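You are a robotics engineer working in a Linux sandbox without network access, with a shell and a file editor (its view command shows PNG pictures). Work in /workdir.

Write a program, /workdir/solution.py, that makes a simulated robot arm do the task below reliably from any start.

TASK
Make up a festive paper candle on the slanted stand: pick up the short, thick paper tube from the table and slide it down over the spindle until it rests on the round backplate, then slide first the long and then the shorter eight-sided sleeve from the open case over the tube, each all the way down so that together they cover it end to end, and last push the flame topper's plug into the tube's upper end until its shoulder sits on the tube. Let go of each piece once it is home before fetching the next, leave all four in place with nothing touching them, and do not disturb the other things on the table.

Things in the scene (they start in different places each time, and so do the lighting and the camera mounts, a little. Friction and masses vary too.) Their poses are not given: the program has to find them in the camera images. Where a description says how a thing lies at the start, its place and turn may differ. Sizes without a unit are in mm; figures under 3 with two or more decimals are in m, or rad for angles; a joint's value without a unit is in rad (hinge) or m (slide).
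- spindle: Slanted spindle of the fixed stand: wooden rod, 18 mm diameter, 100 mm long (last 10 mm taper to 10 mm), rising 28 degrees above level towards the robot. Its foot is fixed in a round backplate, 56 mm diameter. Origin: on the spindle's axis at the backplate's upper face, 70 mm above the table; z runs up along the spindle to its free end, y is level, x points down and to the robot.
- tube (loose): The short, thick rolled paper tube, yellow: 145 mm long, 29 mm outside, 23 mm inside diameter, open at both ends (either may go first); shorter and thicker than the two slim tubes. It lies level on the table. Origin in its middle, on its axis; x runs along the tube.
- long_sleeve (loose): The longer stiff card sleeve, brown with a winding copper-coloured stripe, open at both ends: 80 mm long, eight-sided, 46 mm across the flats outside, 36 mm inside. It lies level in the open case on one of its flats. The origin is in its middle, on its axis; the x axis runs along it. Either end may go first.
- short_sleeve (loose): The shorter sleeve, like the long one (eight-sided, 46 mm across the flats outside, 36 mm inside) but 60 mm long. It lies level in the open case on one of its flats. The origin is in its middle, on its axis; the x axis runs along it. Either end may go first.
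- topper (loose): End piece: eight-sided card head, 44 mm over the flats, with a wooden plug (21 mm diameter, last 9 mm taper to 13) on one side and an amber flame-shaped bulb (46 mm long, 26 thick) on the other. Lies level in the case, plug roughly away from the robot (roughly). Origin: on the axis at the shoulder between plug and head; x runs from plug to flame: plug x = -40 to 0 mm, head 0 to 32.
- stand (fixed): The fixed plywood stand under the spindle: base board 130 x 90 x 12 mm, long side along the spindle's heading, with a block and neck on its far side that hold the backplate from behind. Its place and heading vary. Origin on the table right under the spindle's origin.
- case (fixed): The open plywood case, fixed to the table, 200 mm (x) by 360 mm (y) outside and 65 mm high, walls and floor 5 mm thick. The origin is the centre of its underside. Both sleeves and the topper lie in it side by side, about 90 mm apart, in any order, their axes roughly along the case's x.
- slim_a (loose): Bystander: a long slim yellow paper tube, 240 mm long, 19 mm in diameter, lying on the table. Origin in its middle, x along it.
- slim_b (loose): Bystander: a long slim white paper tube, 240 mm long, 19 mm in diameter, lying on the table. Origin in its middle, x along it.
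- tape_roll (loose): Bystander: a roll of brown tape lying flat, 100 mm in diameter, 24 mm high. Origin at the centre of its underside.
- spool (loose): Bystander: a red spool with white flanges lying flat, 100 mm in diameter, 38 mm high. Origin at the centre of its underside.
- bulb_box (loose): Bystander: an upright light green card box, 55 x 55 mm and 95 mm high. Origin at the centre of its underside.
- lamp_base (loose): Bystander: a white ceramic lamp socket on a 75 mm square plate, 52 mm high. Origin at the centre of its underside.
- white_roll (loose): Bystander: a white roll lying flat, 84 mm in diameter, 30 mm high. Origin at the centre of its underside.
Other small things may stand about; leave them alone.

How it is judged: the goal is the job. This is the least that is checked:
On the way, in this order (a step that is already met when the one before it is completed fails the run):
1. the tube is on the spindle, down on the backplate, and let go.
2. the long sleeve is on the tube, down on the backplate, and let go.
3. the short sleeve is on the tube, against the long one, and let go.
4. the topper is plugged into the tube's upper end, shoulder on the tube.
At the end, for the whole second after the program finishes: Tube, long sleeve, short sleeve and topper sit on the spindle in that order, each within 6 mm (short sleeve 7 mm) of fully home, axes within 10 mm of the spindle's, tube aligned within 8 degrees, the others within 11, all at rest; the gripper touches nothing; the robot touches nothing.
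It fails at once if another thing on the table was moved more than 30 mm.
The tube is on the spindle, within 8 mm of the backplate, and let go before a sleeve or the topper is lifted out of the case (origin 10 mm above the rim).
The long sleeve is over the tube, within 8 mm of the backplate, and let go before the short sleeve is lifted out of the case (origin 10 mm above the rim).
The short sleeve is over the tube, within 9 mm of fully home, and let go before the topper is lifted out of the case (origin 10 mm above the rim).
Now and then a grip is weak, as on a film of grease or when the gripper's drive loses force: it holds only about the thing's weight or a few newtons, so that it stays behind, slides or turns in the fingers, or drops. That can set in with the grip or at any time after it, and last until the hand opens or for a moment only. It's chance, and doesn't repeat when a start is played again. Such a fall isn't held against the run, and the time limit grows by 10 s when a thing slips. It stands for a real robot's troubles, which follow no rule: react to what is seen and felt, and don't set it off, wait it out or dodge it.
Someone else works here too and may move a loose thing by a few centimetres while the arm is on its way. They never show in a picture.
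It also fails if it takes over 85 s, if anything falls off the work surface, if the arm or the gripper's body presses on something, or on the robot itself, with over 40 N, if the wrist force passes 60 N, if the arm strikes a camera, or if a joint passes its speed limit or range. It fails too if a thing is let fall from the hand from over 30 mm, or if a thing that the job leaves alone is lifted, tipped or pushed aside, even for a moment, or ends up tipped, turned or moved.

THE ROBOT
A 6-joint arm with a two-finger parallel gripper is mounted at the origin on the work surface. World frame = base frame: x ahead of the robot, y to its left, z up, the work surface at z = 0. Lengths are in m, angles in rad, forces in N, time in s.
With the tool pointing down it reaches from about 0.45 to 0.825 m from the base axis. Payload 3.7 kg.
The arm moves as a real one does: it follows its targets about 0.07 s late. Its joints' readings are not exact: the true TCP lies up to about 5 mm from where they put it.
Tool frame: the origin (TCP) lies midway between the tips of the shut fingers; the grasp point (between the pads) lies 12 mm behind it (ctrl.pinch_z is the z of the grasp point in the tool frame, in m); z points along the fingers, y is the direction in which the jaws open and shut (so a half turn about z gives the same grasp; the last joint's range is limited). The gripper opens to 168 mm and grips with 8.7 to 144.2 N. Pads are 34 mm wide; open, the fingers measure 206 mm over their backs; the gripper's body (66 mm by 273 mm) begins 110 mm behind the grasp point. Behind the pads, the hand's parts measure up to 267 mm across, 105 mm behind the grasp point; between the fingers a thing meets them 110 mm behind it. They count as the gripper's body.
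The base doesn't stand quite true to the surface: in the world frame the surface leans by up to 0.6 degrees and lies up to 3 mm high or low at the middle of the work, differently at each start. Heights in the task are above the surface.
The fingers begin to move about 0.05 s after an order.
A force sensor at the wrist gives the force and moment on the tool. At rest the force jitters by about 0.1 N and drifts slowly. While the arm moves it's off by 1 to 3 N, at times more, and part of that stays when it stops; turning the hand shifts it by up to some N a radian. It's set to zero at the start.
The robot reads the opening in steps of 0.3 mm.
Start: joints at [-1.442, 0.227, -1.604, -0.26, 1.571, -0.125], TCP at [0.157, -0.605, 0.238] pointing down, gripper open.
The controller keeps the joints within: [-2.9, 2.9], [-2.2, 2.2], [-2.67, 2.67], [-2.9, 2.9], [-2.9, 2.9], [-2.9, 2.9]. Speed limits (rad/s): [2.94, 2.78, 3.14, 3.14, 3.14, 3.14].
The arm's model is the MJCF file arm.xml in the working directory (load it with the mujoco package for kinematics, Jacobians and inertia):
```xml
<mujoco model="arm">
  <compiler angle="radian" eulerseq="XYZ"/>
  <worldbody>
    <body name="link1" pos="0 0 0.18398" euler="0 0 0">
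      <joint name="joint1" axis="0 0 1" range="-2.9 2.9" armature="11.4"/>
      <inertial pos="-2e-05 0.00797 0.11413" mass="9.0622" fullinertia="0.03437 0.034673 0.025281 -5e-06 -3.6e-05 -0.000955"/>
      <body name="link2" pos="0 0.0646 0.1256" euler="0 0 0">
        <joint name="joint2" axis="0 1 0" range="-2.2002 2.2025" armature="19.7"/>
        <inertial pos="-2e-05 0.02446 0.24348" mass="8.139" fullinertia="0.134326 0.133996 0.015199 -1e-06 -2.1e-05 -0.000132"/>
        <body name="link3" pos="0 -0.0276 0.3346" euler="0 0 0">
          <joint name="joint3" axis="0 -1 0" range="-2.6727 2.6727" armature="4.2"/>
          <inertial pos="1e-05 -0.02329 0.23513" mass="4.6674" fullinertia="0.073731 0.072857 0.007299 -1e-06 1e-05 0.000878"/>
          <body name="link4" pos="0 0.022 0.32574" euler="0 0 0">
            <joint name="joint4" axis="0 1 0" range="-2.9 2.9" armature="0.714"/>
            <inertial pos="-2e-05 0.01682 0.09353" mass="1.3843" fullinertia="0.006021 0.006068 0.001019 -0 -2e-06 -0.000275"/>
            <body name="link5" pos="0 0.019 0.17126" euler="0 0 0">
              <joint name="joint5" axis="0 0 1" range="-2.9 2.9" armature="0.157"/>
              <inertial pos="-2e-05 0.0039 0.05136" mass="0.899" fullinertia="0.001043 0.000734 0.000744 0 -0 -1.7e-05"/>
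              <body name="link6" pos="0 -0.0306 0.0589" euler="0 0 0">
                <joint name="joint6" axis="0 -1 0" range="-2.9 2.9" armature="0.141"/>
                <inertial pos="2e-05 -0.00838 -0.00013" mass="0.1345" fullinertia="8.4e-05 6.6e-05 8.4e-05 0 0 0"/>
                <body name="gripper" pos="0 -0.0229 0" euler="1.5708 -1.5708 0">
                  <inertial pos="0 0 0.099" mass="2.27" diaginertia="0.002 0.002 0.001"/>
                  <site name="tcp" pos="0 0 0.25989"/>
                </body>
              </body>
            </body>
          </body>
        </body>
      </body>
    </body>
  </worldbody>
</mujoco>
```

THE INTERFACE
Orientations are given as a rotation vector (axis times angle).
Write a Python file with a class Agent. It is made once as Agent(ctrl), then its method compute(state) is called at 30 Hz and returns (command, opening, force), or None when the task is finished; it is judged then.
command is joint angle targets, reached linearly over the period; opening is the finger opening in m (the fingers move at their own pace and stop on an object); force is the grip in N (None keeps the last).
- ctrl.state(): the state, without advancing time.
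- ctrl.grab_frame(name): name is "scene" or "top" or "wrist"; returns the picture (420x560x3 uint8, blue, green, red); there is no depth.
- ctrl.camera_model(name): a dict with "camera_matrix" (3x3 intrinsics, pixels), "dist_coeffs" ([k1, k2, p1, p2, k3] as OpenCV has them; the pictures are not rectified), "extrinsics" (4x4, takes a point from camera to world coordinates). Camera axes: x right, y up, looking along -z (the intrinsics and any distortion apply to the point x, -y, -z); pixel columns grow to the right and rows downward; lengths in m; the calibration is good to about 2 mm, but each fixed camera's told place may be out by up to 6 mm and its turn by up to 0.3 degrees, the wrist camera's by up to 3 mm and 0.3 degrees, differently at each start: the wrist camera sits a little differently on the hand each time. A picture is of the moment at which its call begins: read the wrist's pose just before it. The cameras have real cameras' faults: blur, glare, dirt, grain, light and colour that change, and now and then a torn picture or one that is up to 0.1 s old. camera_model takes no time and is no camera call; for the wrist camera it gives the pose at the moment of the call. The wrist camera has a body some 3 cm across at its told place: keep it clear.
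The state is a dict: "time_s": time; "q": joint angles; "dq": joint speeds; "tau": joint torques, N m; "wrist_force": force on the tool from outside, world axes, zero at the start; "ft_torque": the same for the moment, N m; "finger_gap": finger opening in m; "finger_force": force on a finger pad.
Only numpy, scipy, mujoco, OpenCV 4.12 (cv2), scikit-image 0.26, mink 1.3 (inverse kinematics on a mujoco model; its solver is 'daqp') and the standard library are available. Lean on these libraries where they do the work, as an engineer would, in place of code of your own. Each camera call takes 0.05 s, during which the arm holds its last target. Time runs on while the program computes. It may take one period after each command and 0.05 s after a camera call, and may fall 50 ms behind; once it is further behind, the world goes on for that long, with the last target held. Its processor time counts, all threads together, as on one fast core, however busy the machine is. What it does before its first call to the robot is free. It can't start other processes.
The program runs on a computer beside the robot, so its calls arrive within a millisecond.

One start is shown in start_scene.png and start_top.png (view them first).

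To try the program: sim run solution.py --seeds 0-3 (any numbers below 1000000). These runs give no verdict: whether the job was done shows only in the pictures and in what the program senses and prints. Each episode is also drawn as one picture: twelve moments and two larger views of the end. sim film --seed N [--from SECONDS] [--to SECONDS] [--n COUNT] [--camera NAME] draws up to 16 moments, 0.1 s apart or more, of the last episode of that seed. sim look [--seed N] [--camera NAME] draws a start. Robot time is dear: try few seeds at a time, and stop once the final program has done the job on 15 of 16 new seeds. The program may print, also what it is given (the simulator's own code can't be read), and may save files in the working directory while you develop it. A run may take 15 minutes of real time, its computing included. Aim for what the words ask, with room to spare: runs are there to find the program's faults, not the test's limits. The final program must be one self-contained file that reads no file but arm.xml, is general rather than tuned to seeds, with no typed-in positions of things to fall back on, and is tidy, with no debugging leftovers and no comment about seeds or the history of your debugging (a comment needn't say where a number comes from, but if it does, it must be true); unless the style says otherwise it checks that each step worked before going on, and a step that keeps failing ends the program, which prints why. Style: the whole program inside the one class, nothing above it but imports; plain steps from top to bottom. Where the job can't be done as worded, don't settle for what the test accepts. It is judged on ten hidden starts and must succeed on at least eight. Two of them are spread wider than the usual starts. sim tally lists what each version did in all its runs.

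```bash
cd /workdir; ls -la; sim --help; nproc; python -V
```

View /workdir/start_scene.png

View /workdir/start_top.png

```text
total 580
drwxr-xr-x  3 agent agent   4096 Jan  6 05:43 .
drwxr-xr-x 23 root  root    4096 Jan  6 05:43 ..
-rw-r--r--  1 agent agent   2089 Jan  1  1970 arm.xml
drwxr-xr-x  2 agent agent   4096 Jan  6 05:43 pics
-rw-r--r--  1 agent agent 273161 Jan  1  1970 start_scene.png
-rw-r--r--  1 agent agent 302577 Jan  1  1970 start_top.png
usage: sim [-h] {run,look,film,tally} ...

positional arguments:
  {run,look,film,tally}

options:
  -h, --help            show this help message and exit
4
Python 3.13.15
```

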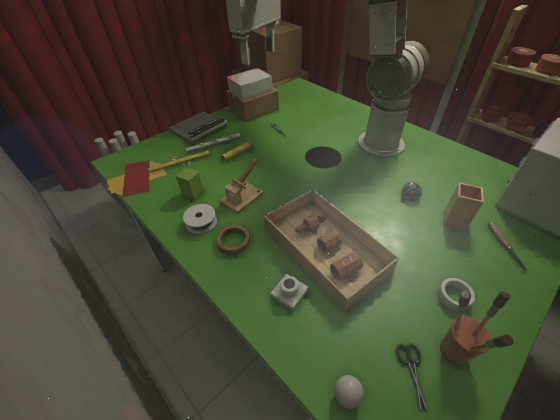

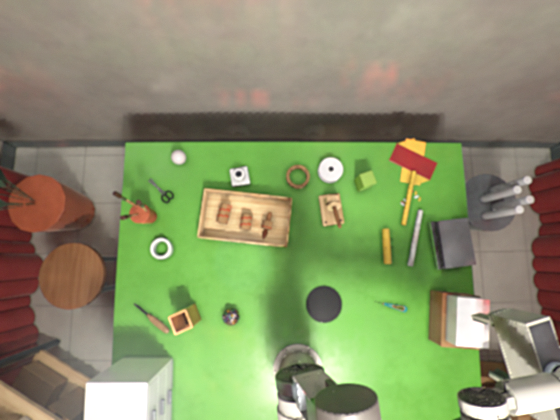

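```bash
cd /workdir; for c in run look film tally; do sim $c --help; done; ls pics; for s in 1 2 3 4 5 6; do sim look --seed $s --camera top; done; sim look --seed 1 --camera wrist; ls pics
```

```text
usage: sim run [-h] [--seeds SEEDS] [--film] program

positional arguments:
  program

options:
  -h, --help     show this help message and exit
  --seeds SEEDS
  --film
usage: sim look [-h] [--seed SEED] [--camera CAMERA]

options:
  -h, --help       show this help message and exit
  --seed SEED
  --camera CAMERA
usage: sim film [-h] [--seed SEED] [--from START] [--to STOP] [--n N]
                [--camera CAMERA]

options:
  -h, --help       show this help message and exit
  --seed SEED
  --from START
  --to STOP
  --n N
  --camera CAMERA
usage: sim tally [-h] [program]

positional arguments:
  program

options:
  -h, --help  show this help message and exit
picture: /workdir/pics/look_1.png
picture: /workdir/pics/look_2.png
picture: /workdir/pics/look_3.png
picture: /workdir/pics/look_4.png
picture: /workdir/pics/look_5.png
picture: /workdir/pics/look_6.png
picture: /workdir/pics/look_7.png
look_1.png
look_2.png
look_3.png
look_4.png
look_5.png
look_6.png
look_7.png
```

```bash
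cd /workdir; python -c "
import cv2,numpy as np
ims=[cv2.imread(f'pics/look_{i}.png') for i in range(1,8)]
print([i.shape for i in ims])
cv2.imwrite('m.png',np.vstack([np.hstack(ims[0:3]),np.hstack(ims[3:6])]))
"
```

View /workdir/m.png

View /workdir/pics/look_7.png

```text
[(420, 560, 3), (420, 560, 3), (420, 560, 3), (420, 560, 3), (420, 560, 3), (420, 560, 3), (420, 560, 3)]
```

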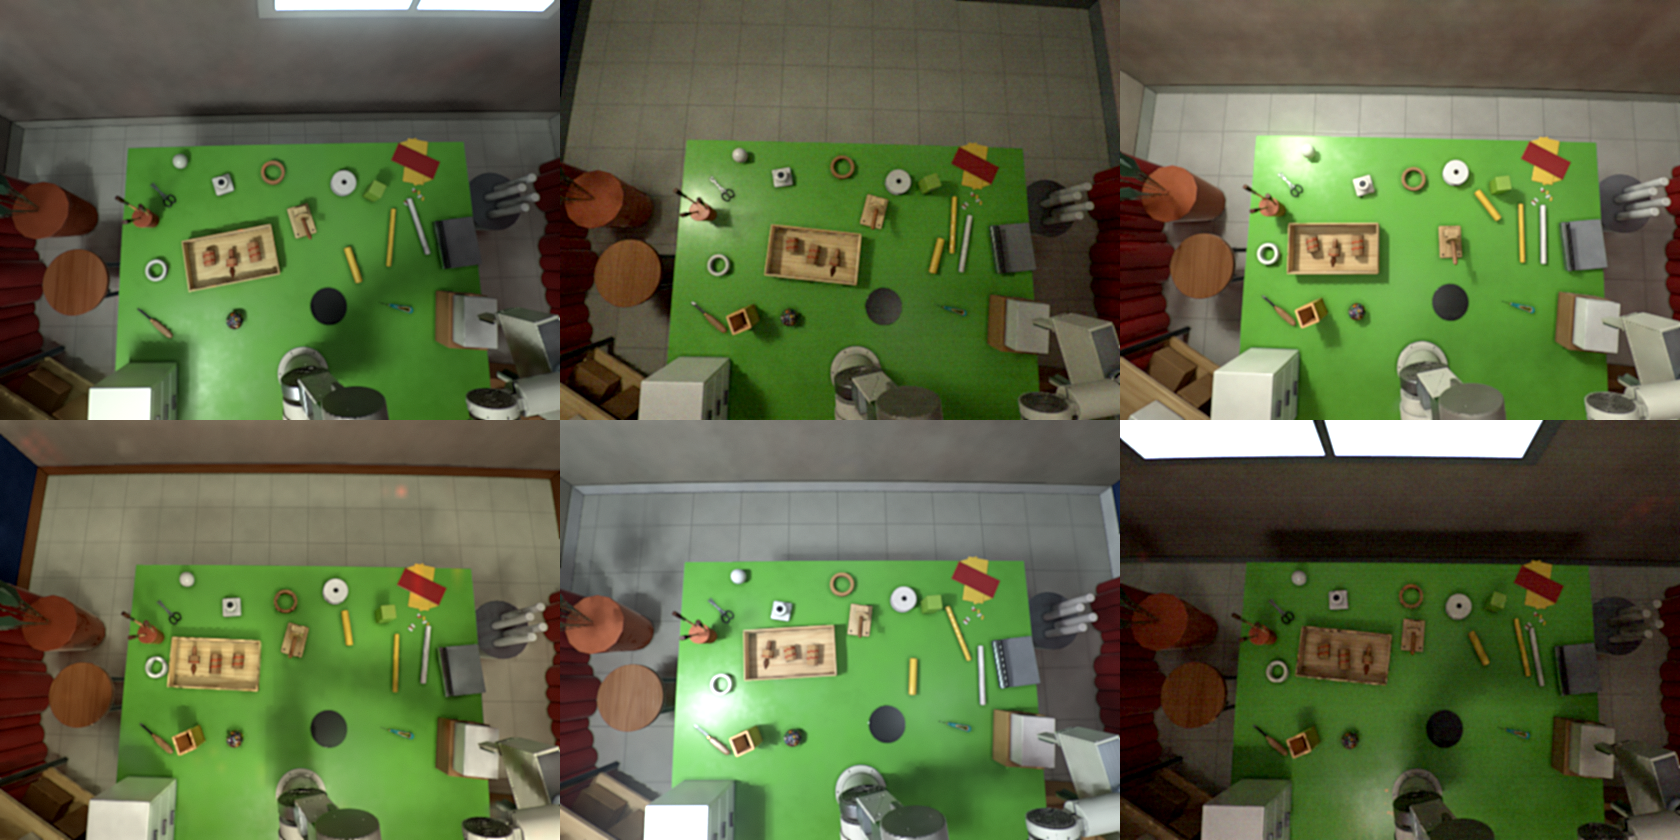

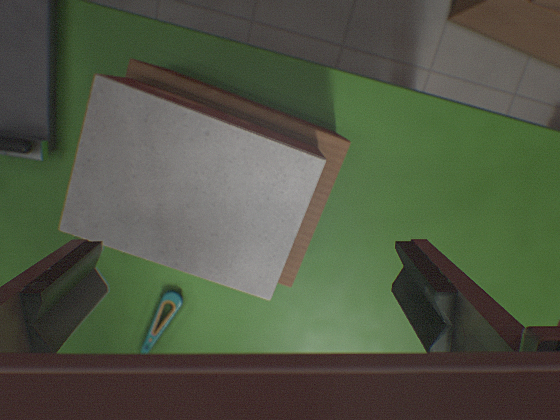

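```bash
cd /workdir; mkdir -p d; cat > ex0.py <<'E'
import numpy as np, mujoco
np.set_printoptions(precision=4,suppress=True)
class Agent:
    def __init__(s,c):
        s.c=c
        m=mujoco.MjModel.from_xml_path('arm.xml');d=mujoco.MjData(m)
        st=c.state();print(st, c.pinch_z, [a for a in dir(c) if a[0]!='_'])
        d.qpos[:]=st['q'];mujoco.mj_kinematics(m,d)
        T=np.eye(4);T[:3,:3]=d.site_xmat[0].reshape(3,3);T[:3,3]=d.site_xpos[0];print(T)
        for n in ['scene','top','wrist']: print(n,c.camera_model(n))
        print(np.linalg.inv(T)@np.array(c.camera_model('wrist')['extrinsics']))
    def compute(s,st): return None
E
sim run ex0.py --seeds 0-1
```

```text
seed 0: ran (1.3 s)
  peaks (forces smoothed over 0.04 s; joint_speed as a share of its limit): {'wrist_N': 0.03, 'joint_speed': 0.0}
  printed:
    {'time_s': 0.0, 'q': array([-1.4421,  0.2266, -1.6042, -0.2595,  1.5708, -0.1251]), 'dq': array([ 0.0009, -0.0004, -0.0012, -0.0007, -0.0012,  0.0003]), 'tau': array([ -0.0781, -49.7723,  37.127 ,  -8.8419,  -0.0022,   0.0038]), 'wrist_force': array([0., 0., 0.]), 'ft_torque': array([-0.    , -0.0004,  0.0002]), 'finger_force': 0.0, 'finger_gap': 0.16809100000000002} -0.0115 ['Unreachable', 'camera_model', 'grab_frame', 'pinch_z', 'state']
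    [[ 0.2511 -0.968  -0.0001  0.1569]
     [-0.968  -0.2511  0.0005 -0.6048]
     [-0.0005 -0.0001 -1.      0.2384]
     [ 0.      0.      0.      1.    ]]
    scene {'camera_matrix': array([[303.8175,   0.    , 294.9817],
           [  0.    , 303.8175, 212.7492],
           [  0.    ,   0.    ,   1.    ]]), 'dist_coeffs': array([0., 0., 0., 0., 0.]), 'extrinsics': array([[-0.7182, -0.5092,  0.4743,  1.0594],
           [ 0.6958, -0.5372,  0.4767,  0.537 ],
           [ 0.0121,  0.6724,  0.7401,  0.7716],
           [ 0.    ,  0.    ,  0.    ,  1.    ]])}
    top {'camera_matrix': array([[292.5 ,   0.  , 281.25],
           [  0.  , 292.5 , 214.75],
           [  0.  ,   0.  ,   1.  ]]), 'dist_coeffs': array([-0.0298,  0.    ,  0.    ,  0.    ,  0.    ]), 'extrinsics': array([[-0.0073,  0.9904, -0.138 ,  0.4639],
           [-1.    , -0.0078, -0.0026,  0.0633],
           [-0.0037,  0.138 ,  0.9904,  1.2038],
           [ 0.    ,  0.    ,  0.    ,  1.    ]])}
    wrist {'camera_matrix': array([[404.8625,   0.    , 278.45  ],
           [  0.    , 404.8275, 211.5037],
           [  0.    ,   0.    ,   1.    ]]), 'dist_coeffs': array([ 0.009 , -0.0568,  0.0005, -0.0011,  0.0379]), 'extrinsics': array([[-0.9679,  0.2411,  0.0706,  0.1669],
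           [-0.2513, -0.9292, -0.2708, -0.7023],
           [ 0.0003, -0.2799,  0.96  ,  0.4586],
           [ 0.    ,  0.    ,  0.    ,  1.    ]])}
    [[ 0.0002  0.9602  0.2794  0.0967]
     [ 1.     -0.0001 -0.0004  0.0148]
     [-0.0004  0.2794 -0.9602 -0.2203]
     [ 0.      0.      0.      1.    ]]
seed 1: ran (1.3 s)
  peaks (forces smoothed over 0.04 s; joint_speed as a share of its limit): {'wrist_N': 0.03, 'joint_speed': 0.0}
  printed:
    {'time_s': 0.0, 'q': array([-1.4421,  0.2266, -1.605 , -0.2595,  1.5708, -0.1251]), 'dq': array([-0.0003,  0.0004, -0.0012, -0.0003,  0.0017,  0.0011]), 'tau': array([  0.3851, -49.8945,  33.6794,  -8.8161,   0.0383,   0.0089]), 'wrist_force': array([0., 0., 0.]), 'ft_torque': array([0.0047, 0.0032, 0.0018]), 'finger_force': 0.0, 'finger_gap': 0.16809100000000002} -0.0115 ['Unreachable', 'camera_model', 'grab_frame', 'pinch_z', 'state']
    [[ 0.2511 -0.968  -0.0002  0.1569]
     [-0.968  -0.2511  0.0012 -0.6045]
     [-0.0012 -0.0002 -1.      0.238 ]
     [ 0.      0.      0.      1.    ]]
    scene {'camera_matrix': array([[303.8175,   0.    , 294.9817],
           [  0.    , 303.8175, 212.7492],
           [  0.    ,   0.    ,   1.    ]]), 'dist_coeffs': array([0., 0., 0., 0., 0.]), 'extrinsics': array([[-0.6914, -0.521 ,  0.5005,  1.0681],
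           [ 0.7224, -0.5094,  0.4677,  0.5202],
           [ 0.0112,  0.6849,  0.7285,  0.724 ],
           [ 0.    ,  0.    ,  0.    ,  1.    ]])}
    top {'camera_matrix': array([[292.5 ,   0.  , 281.25],
           [  0.  , 292.5 , 214.75],
           [  0.  ,   0.  ,   1.  ]]), 'dist_coeffs': array([-0.0298,  0.    ,  0.    ,  0.    ,  0.    ]), 'extrinsics': array([[-0.02  ,  0.9901, -0.1388,  0.4563],
           [-0.9998, -0.0202, -0.0002,  0.0812],
           [-0.003 ,  0.1388,  0.9903,  1.2234],
           [ 0.    ,  0.    ,  0.    ,  1.    ]])}
    wrist {'camera_matrix': array([[404.8625,   0.    , 278.45  ],
           [  0.    , 404.8275, 211.5037],
           [  0.    ,   0.    ,   1.    ]]), 'dist_coeffs': array([ 0.009 , -0.0568,  0.0005, -0.0011,  0.0379]), 'extrinsics': array([[-0.9679,  0.2411,  0.0707,  0.1668],
           [-0.2513, -0.9291, -0.2715, -0.7021],
           [ 0.0002, -0.2806,  0.9598,  0.4581],
           [ 0.    ,  0.    ,  0.    ,  1.    ]])}
    [[ 0.0002  0.9602  0.2794  0.0967]
     [ 1.     -0.0001 -0.0004  0.0148]
     [-0.0004  0.2794 -0.9602 -0.2203]
     [ 0.      0.      0.      1.    ]]
2 run
```

```bash
cd /workdir; cat > ex1.py <<'E'
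import numpy as np, pickle, time
class Agent:
    def __init__(s,c):
        D={n:([c.grab_frame(n) for _ in range(3)],c.camera_model(n)) for n in ['scene','top','wrist']}
        f='d/start_%d.pkl'%(abs(D['top'][1]['extrinsics'][0][3])*1e7%1e5)
        pickle.dump(D,open(f,'wb'));print(f)
    def compute(s,st): return None
E
time sim run ex1.py --seeds 0-11 | grep -E "seed|pkl"; ls d
```

```text
seed 0: ran (1.75 s)
    d/start_39188.pkl
seed 1: ran (1.75 s)
    d/start_63345.pkl
seed 2: ran (1.75 s)
    d/start_54757.pkl
seed 3: ran (1.75 s)
    d/start_84913.pkl
seed 4: ran (1.75 s)
    d/start_44771.pkl
seed 5: ran (1.75 s)
    d/start_63825.pkl
seed 6: ran (1.75 s)
    d/start_20021.pkl
seed 7: ran (1.75 s)
    d/start_73489.pkl
seed 8: ran (1.75 s)
    d/start_23976.pkl
seed 9: ran (1.75 s)
    d/start_48212.pkl
seed 10: ran (1.75 s)
    d/start_14008.pkl
seed 11: ran (1.75 s)
    d/start_83842.pkl
start_14008.pkl
start_20021.pkl
start_23976.pkl
start_39188.pkl
start_44771.pkl
start_48212.pkl
start_54757.pkl
start_63345.pkl
start_63825.pkl
start_73489.pkl
start_83842.pkl
start_84913.pkl

real	0m23.324s
user	0m0.044s
sys	0m0.011s
```

```bash
cd /workdir; i=0; for k in 39188 63345 54757 84913 44771 63825 20021 73489 23976 48212 14008 83842; do mv d/start_$k.pkl d/s$i.pkl; i=$((i+1)); done
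cat > u.py <<'E'
import numpy as np, cv2, pickle
def proj(cam,P):
    E=np.array(cam['extrinsics']);p=(P.reshape(-1,3)-E[:3,3])@E[:3,:3]*[1,-1,-1]
    return cv2.projectPoints(p,np.zeros(3),np.zeros(3),cam['camera_matrix'],cam['dist_coeffs'])[0].reshape(P.shape[:-1]+(2,))
def rect(im,cam,z,res=.0025):
    X,Y=np.meshgrid(np.arange(.95,.25,-res),np.arange(.65,-.65,-res),indexing='ij')
    uv=proj(cam,np.stack([X,Y,X*0+z],-1)).astype('f4')
    return cv2.remap(im,uv,None,cv2.INTER_CUBIC)
def mosaic(ims,n,f='m.png'):
    ims=list(ims)
    while len(ims)%n: ims.append(ims[0]*0)
    cv2.imwrite(f,np.vstack([np.hstack(ims[i:i+n]) for i in range(0,len(ims),n)]))
E
python -c "
from u import *
o=[]
for i in range(12):
    ims,cam=pickle.load(open(f'd/s{i}.pkl','rb'))['top']
    o.append(rect(np.median(ims,0).astype('u1'),cam,.02))
mosaic(o,3)
"
```

View /workdir/m.png

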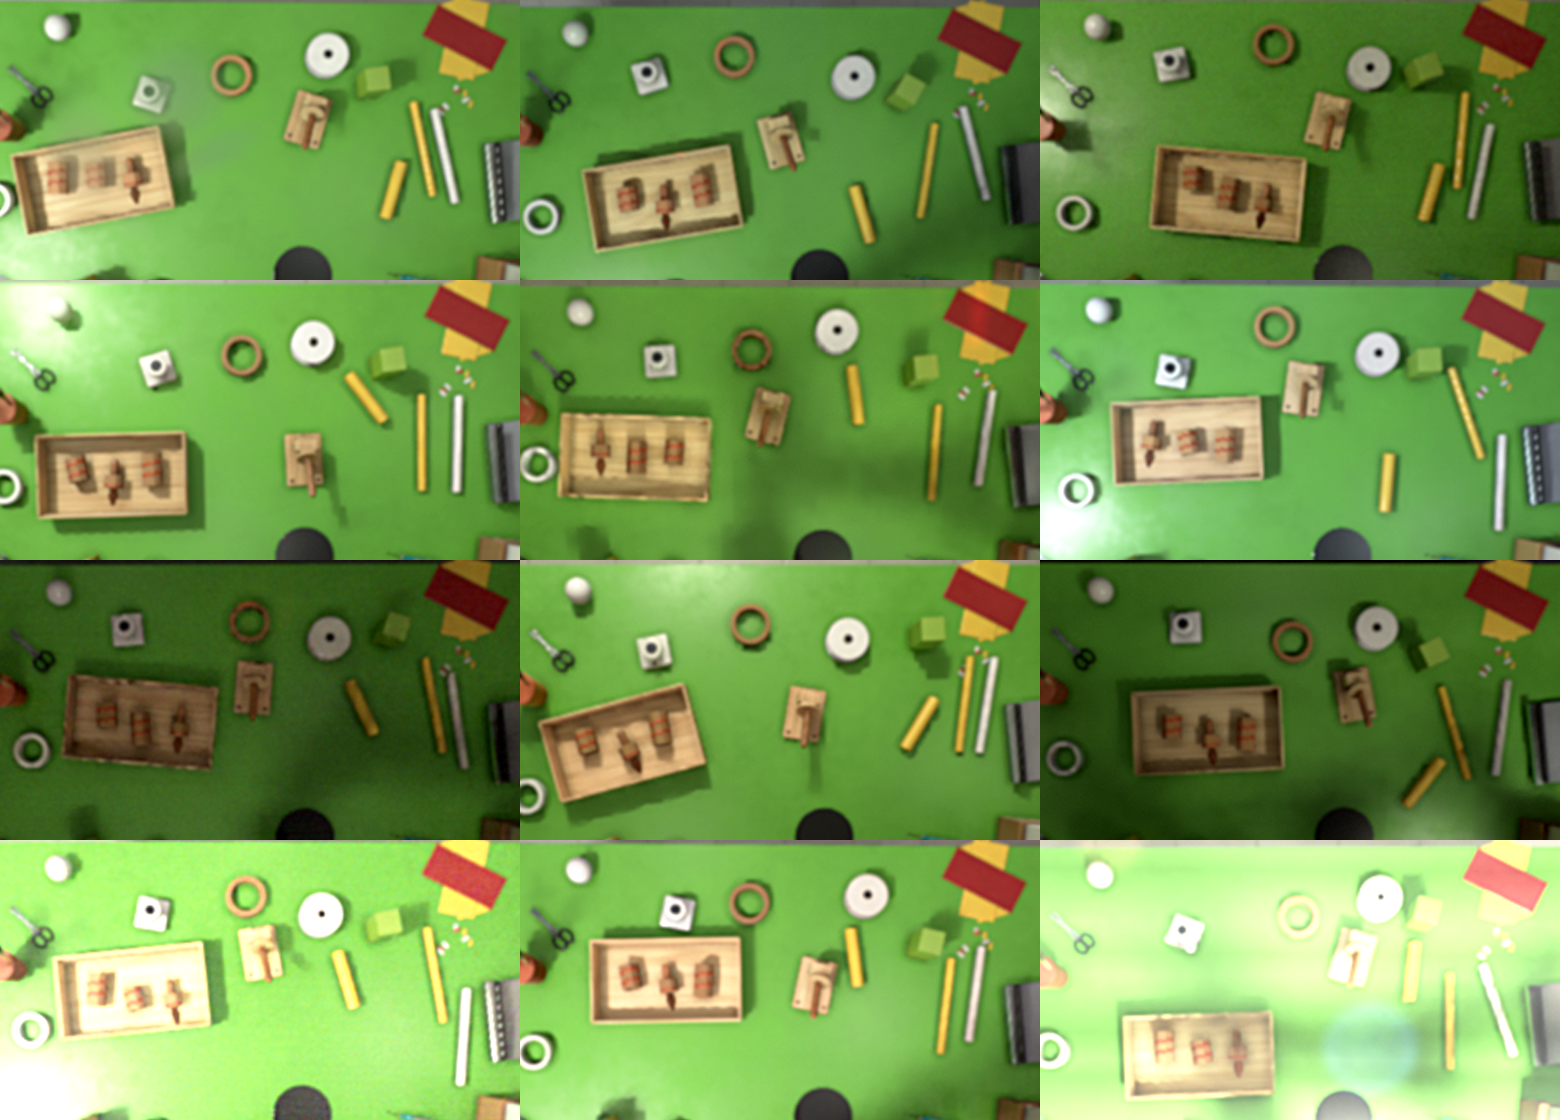

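```bash
cd /workdir; python -c "
from u import *
o=[];w=[]
for i in range(12):
    D=pickle.load(open(f'd/s{i}.pkl','rb'))
    o.append(cv2.resize(D['scene'][0][0],None,fx=.75,fy=.75));w.append(cv2.resize(D['wrist'][0][0],None,fx=.75,fy=.75))
mosaic(o,4);mosaic(w,4,'m2.png')
"
```

View /workdir/m.png

View /workdir/m2.png

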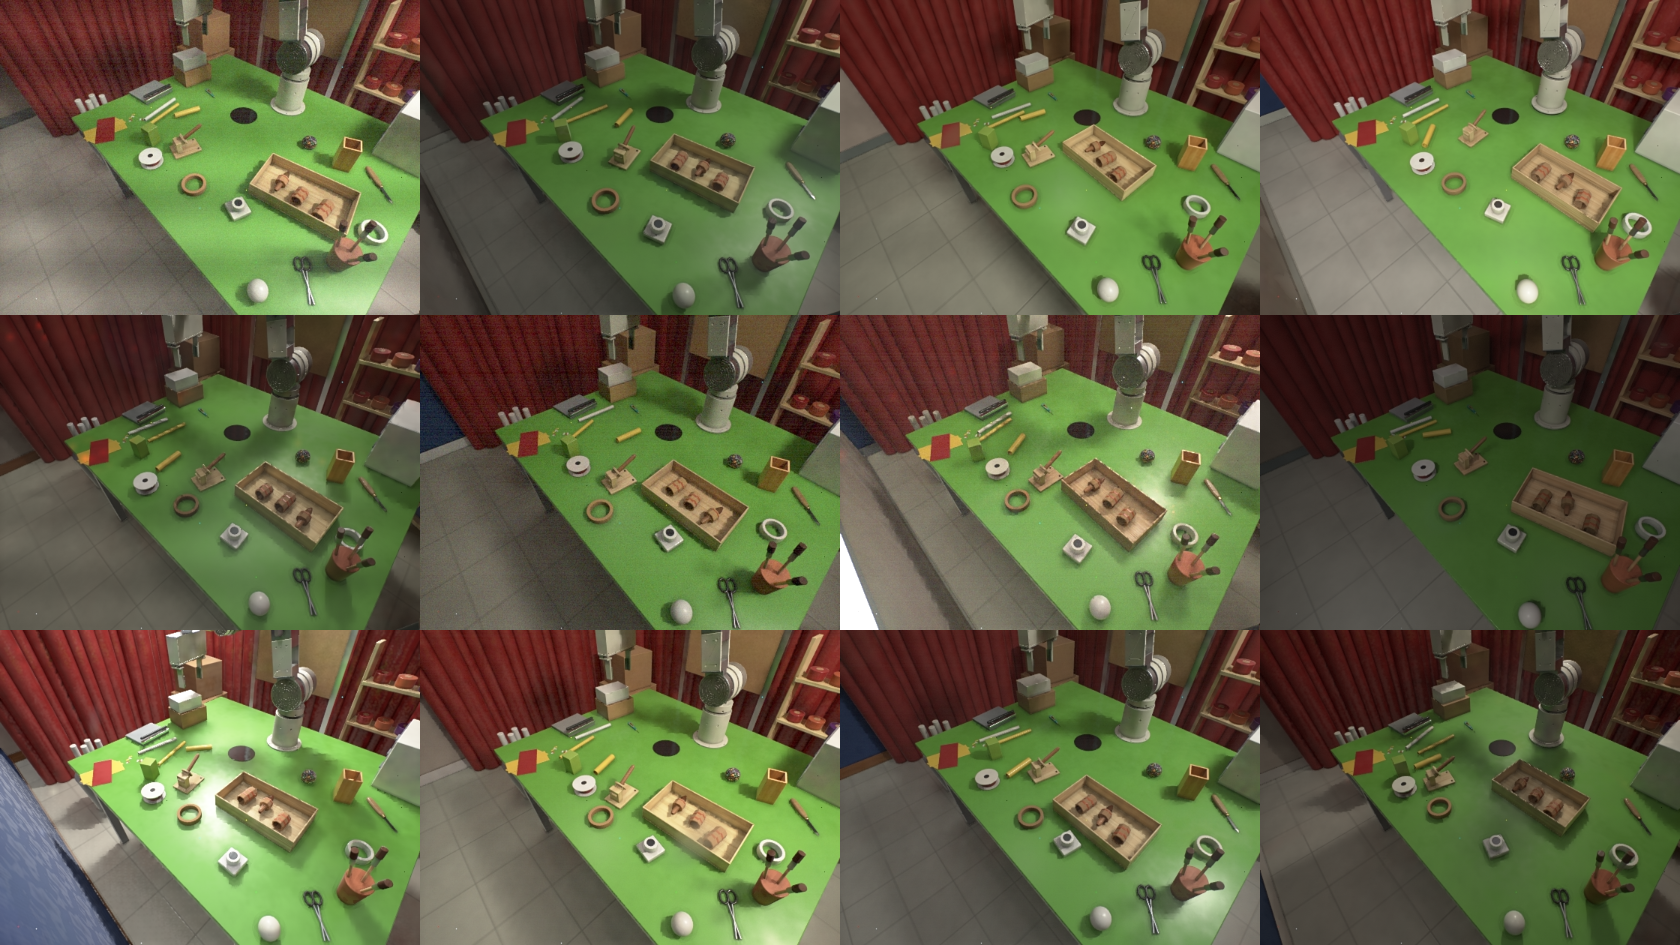

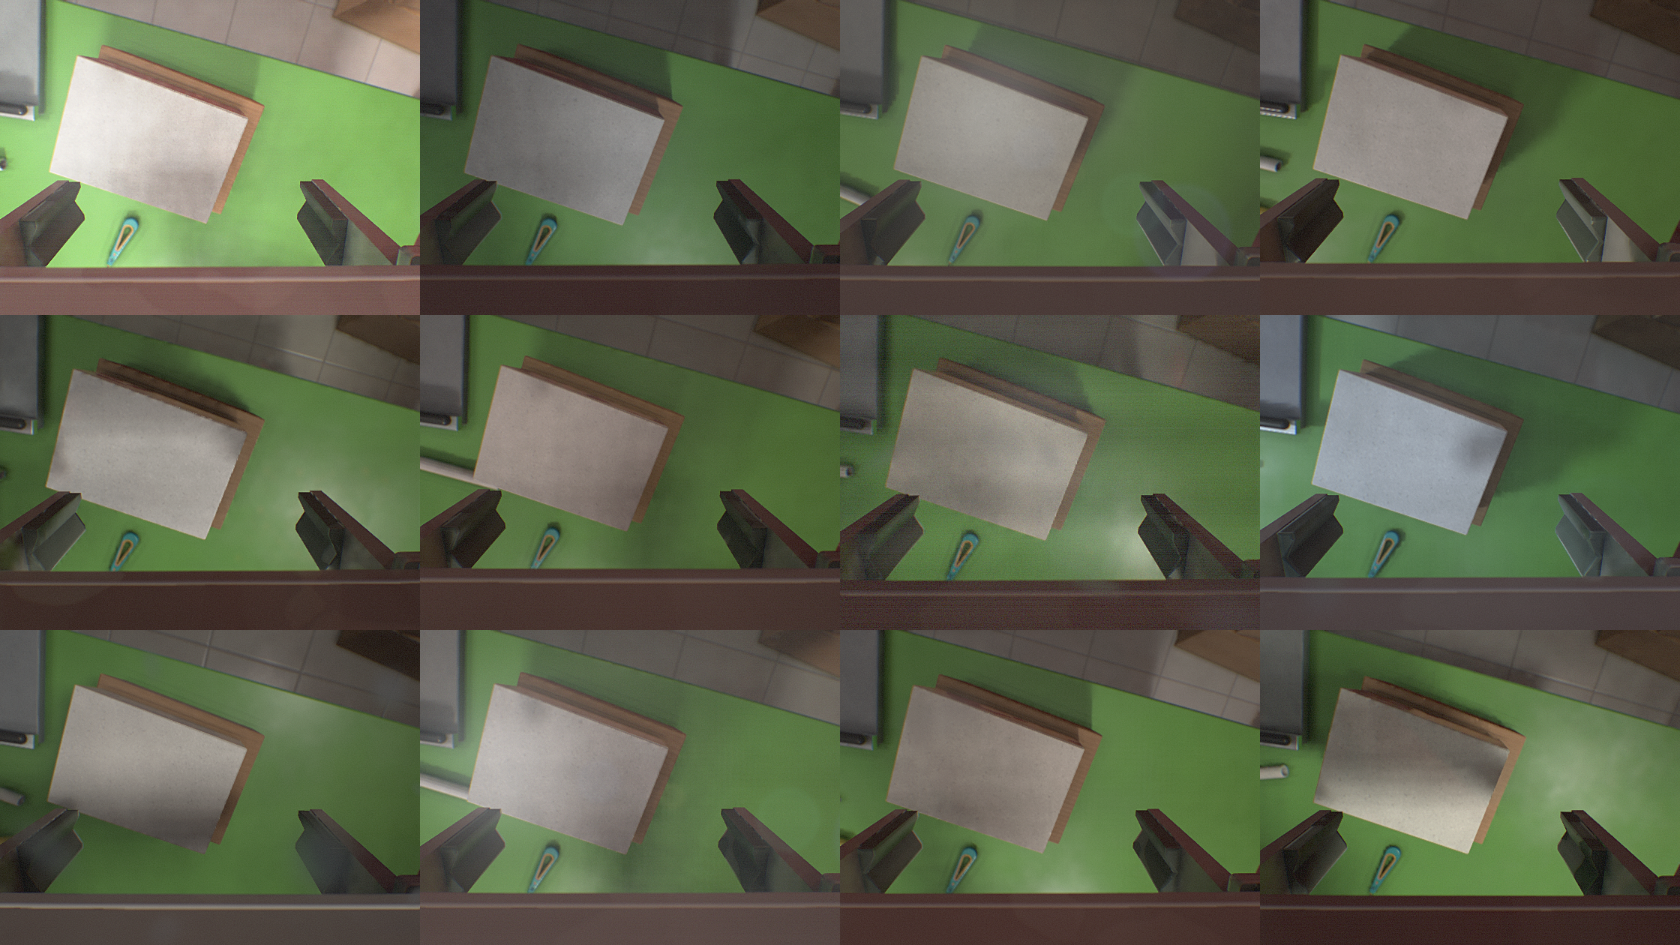

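```bash
cd /workdir; cat > coarse.py <<'E'
from u import *
import time
def feats(im):
    f=cv2.GaussianBlur(im.astype('f4'),(0,0),.8);b,g,r=cv2.split(f)
    chroma=f.max(2)-f.min(2)+6
    warm=np.clip(((r-g)/chroma+.35)/.45,0,1)
    yellow=warm*np.clip((np.minimum(r,g)-b)/chroma/.5,0,1)
    return warm,yellow
def search(maps,size,z,res,margin):
    X,Y=np.meshgrid(np.arange(.25,.95,res),np.arange(-.7,.75,res),indexing='ij')
    pl=[cv2.remap(m,proj(c,np.stack([X,Y,X*0+z],-1)).astype('f4'),None,cv2.INTER_LINEAR) for m,c in maps]
    pl=.6*pl[0]+.4*pl[1]
    n=int((np.hypot(*size)/2+margin)/res)+1
    a,b=np.mgrid[-n:n+1,-n:n+1]*res
    S=[];yaws=np.radians(np.arange(-90,90,5))
    for t in yaws:
        d=np.maximum(abs(a*np.cos(t)+b*np.sin(t))-size[0]/2,abs(b*np.cos(t)-a*np.sin(t))-size[1]/2)
        ends=(abs(b*np.cos(t)-a*np.sin(t))<size[1]/2)&(d>0)&(d<margin)
        ins=d<0;ring=(d>0)&(d<margin)&~ends
        S.append(cv2.filter2D(pl,-1,(ins/ins.sum()-.6*ring/ring.sum()-.6*ends/ends.sum()).astype('f4')))
    S=np.array(S);k,i,j=np.unravel_index(S.argmax(),S.shape)
    second=S.max(0)[np.hypot(X-X[i,j],Y-Y[i,j])>.07].max()
    return np.array([X[i,j],Y[i,j],yaws[k],S.max(),second]),pl
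def coarse(V):
    F=[(feats(im),c) for im,c in V]
    W=[(f[0],c) for f,c in F];Yl=[(f[1],c) for f,c in F]
    return search(W,(.2,.36),.04,.008,.03),search(Yl,(.13,.09),.012,.005,.02),search(Yl,(.145,.029),.0145,.004,.02)
if __name__=='__main__':
    np.set_printoptions(precision=3,suppress=True,linewidth=200);o=[]
    for i in range(12):
        D=pickle.load(open(f'd/s{i}.pkl','rb'));t=time.process_time()
        r=coarse([(D[n][0][0],D[n][1]) for n in('top','scene')])
        print(i,*[x[0] for x in r],round(time.process_time()-t,2));o.append((r[2][1][::-1,::-1]*255).astype('u1'))
    mosaic(o,3)
E
python coarse.py
```

View /workdir/m.png

```text
0 [0.498 0.412 0.175 0.624 0.611] [ 0.65  -0.12  -0.262  0.783  0.702] [ 0.474 -0.336 -0.262  0.689  0.651] 0.35
1 [0.458 0.284 0.175 0.71  0.528] [ 0.605 -0.005  0.262  0.717  0.676] [ 0.418 -0.208  0.262  0.705  0.625] 0.33
2 [ 0.466  0.18  -0.087  0.624  0.591] [ 0.65  -0.065 -0.262  0.727  0.62 ] [ 0.466 -0.328 -0.262  0.619  0.609] 0.33
3 [0.458 0.364 0.    0.689 0.566] [ 0.505 -0.105  0.     0.753  0.627] [ 0.658 -0.264  0.611  0.729  0.587] 0.33
4 [0.506 0.356 0.    0.66  0.535] [ 0.61   0.03  -0.262  0.786  0.657] [ 0.666 -0.188  0.087  0.737  0.649] 0.33
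5 [0.546 0.276 0.    0.715 0.534] [ 0.685 -0.01   0.     0.789  0.665] [ 0.446 -0.22  -0.087  0.766  0.623] 0.34
6 [ 0.546  0.3   -0.087  0.623  0.557] [ 0.755 -0.18  -1.571  0.712  0.695] [ 0.582 -0.256  0.436  0.699  0.586] 0.33
7 [0.498 0.388 0.262 0.586 0.577] [ 0.565 -0.06  -0.175  0.722  0.664] [ 0.538 -0.348 -0.524  0.728  0.615] 0.32
8 [0.522 0.228 0.    0.685 0.561] [ 0.615 -0.135  0.     0.734  0.639] [ 0.394 -0.308 -0.611  0.772  0.633] 0.32
9 [0.57  0.316 0.087 0.609 0.597] [0.665 0.    0.    0.707 0.673] [ 0.598 -0.216  0.262  0.608  0.55 ] 0.32
10 [0.594 0.276 0.    0.696 0.609] [ 0.59  -0.085 -0.262  0.742  0.677] [ 0.658 -0.184  0.175  0.744  0.624] 0.32
11 [0.41  0.244 0.    0.653 0.442] [ 0.665 -0.13  -0.262  0.618  0.551] [ 0.622 -0.28  -0.087  0.647  0.509] 0.32
```

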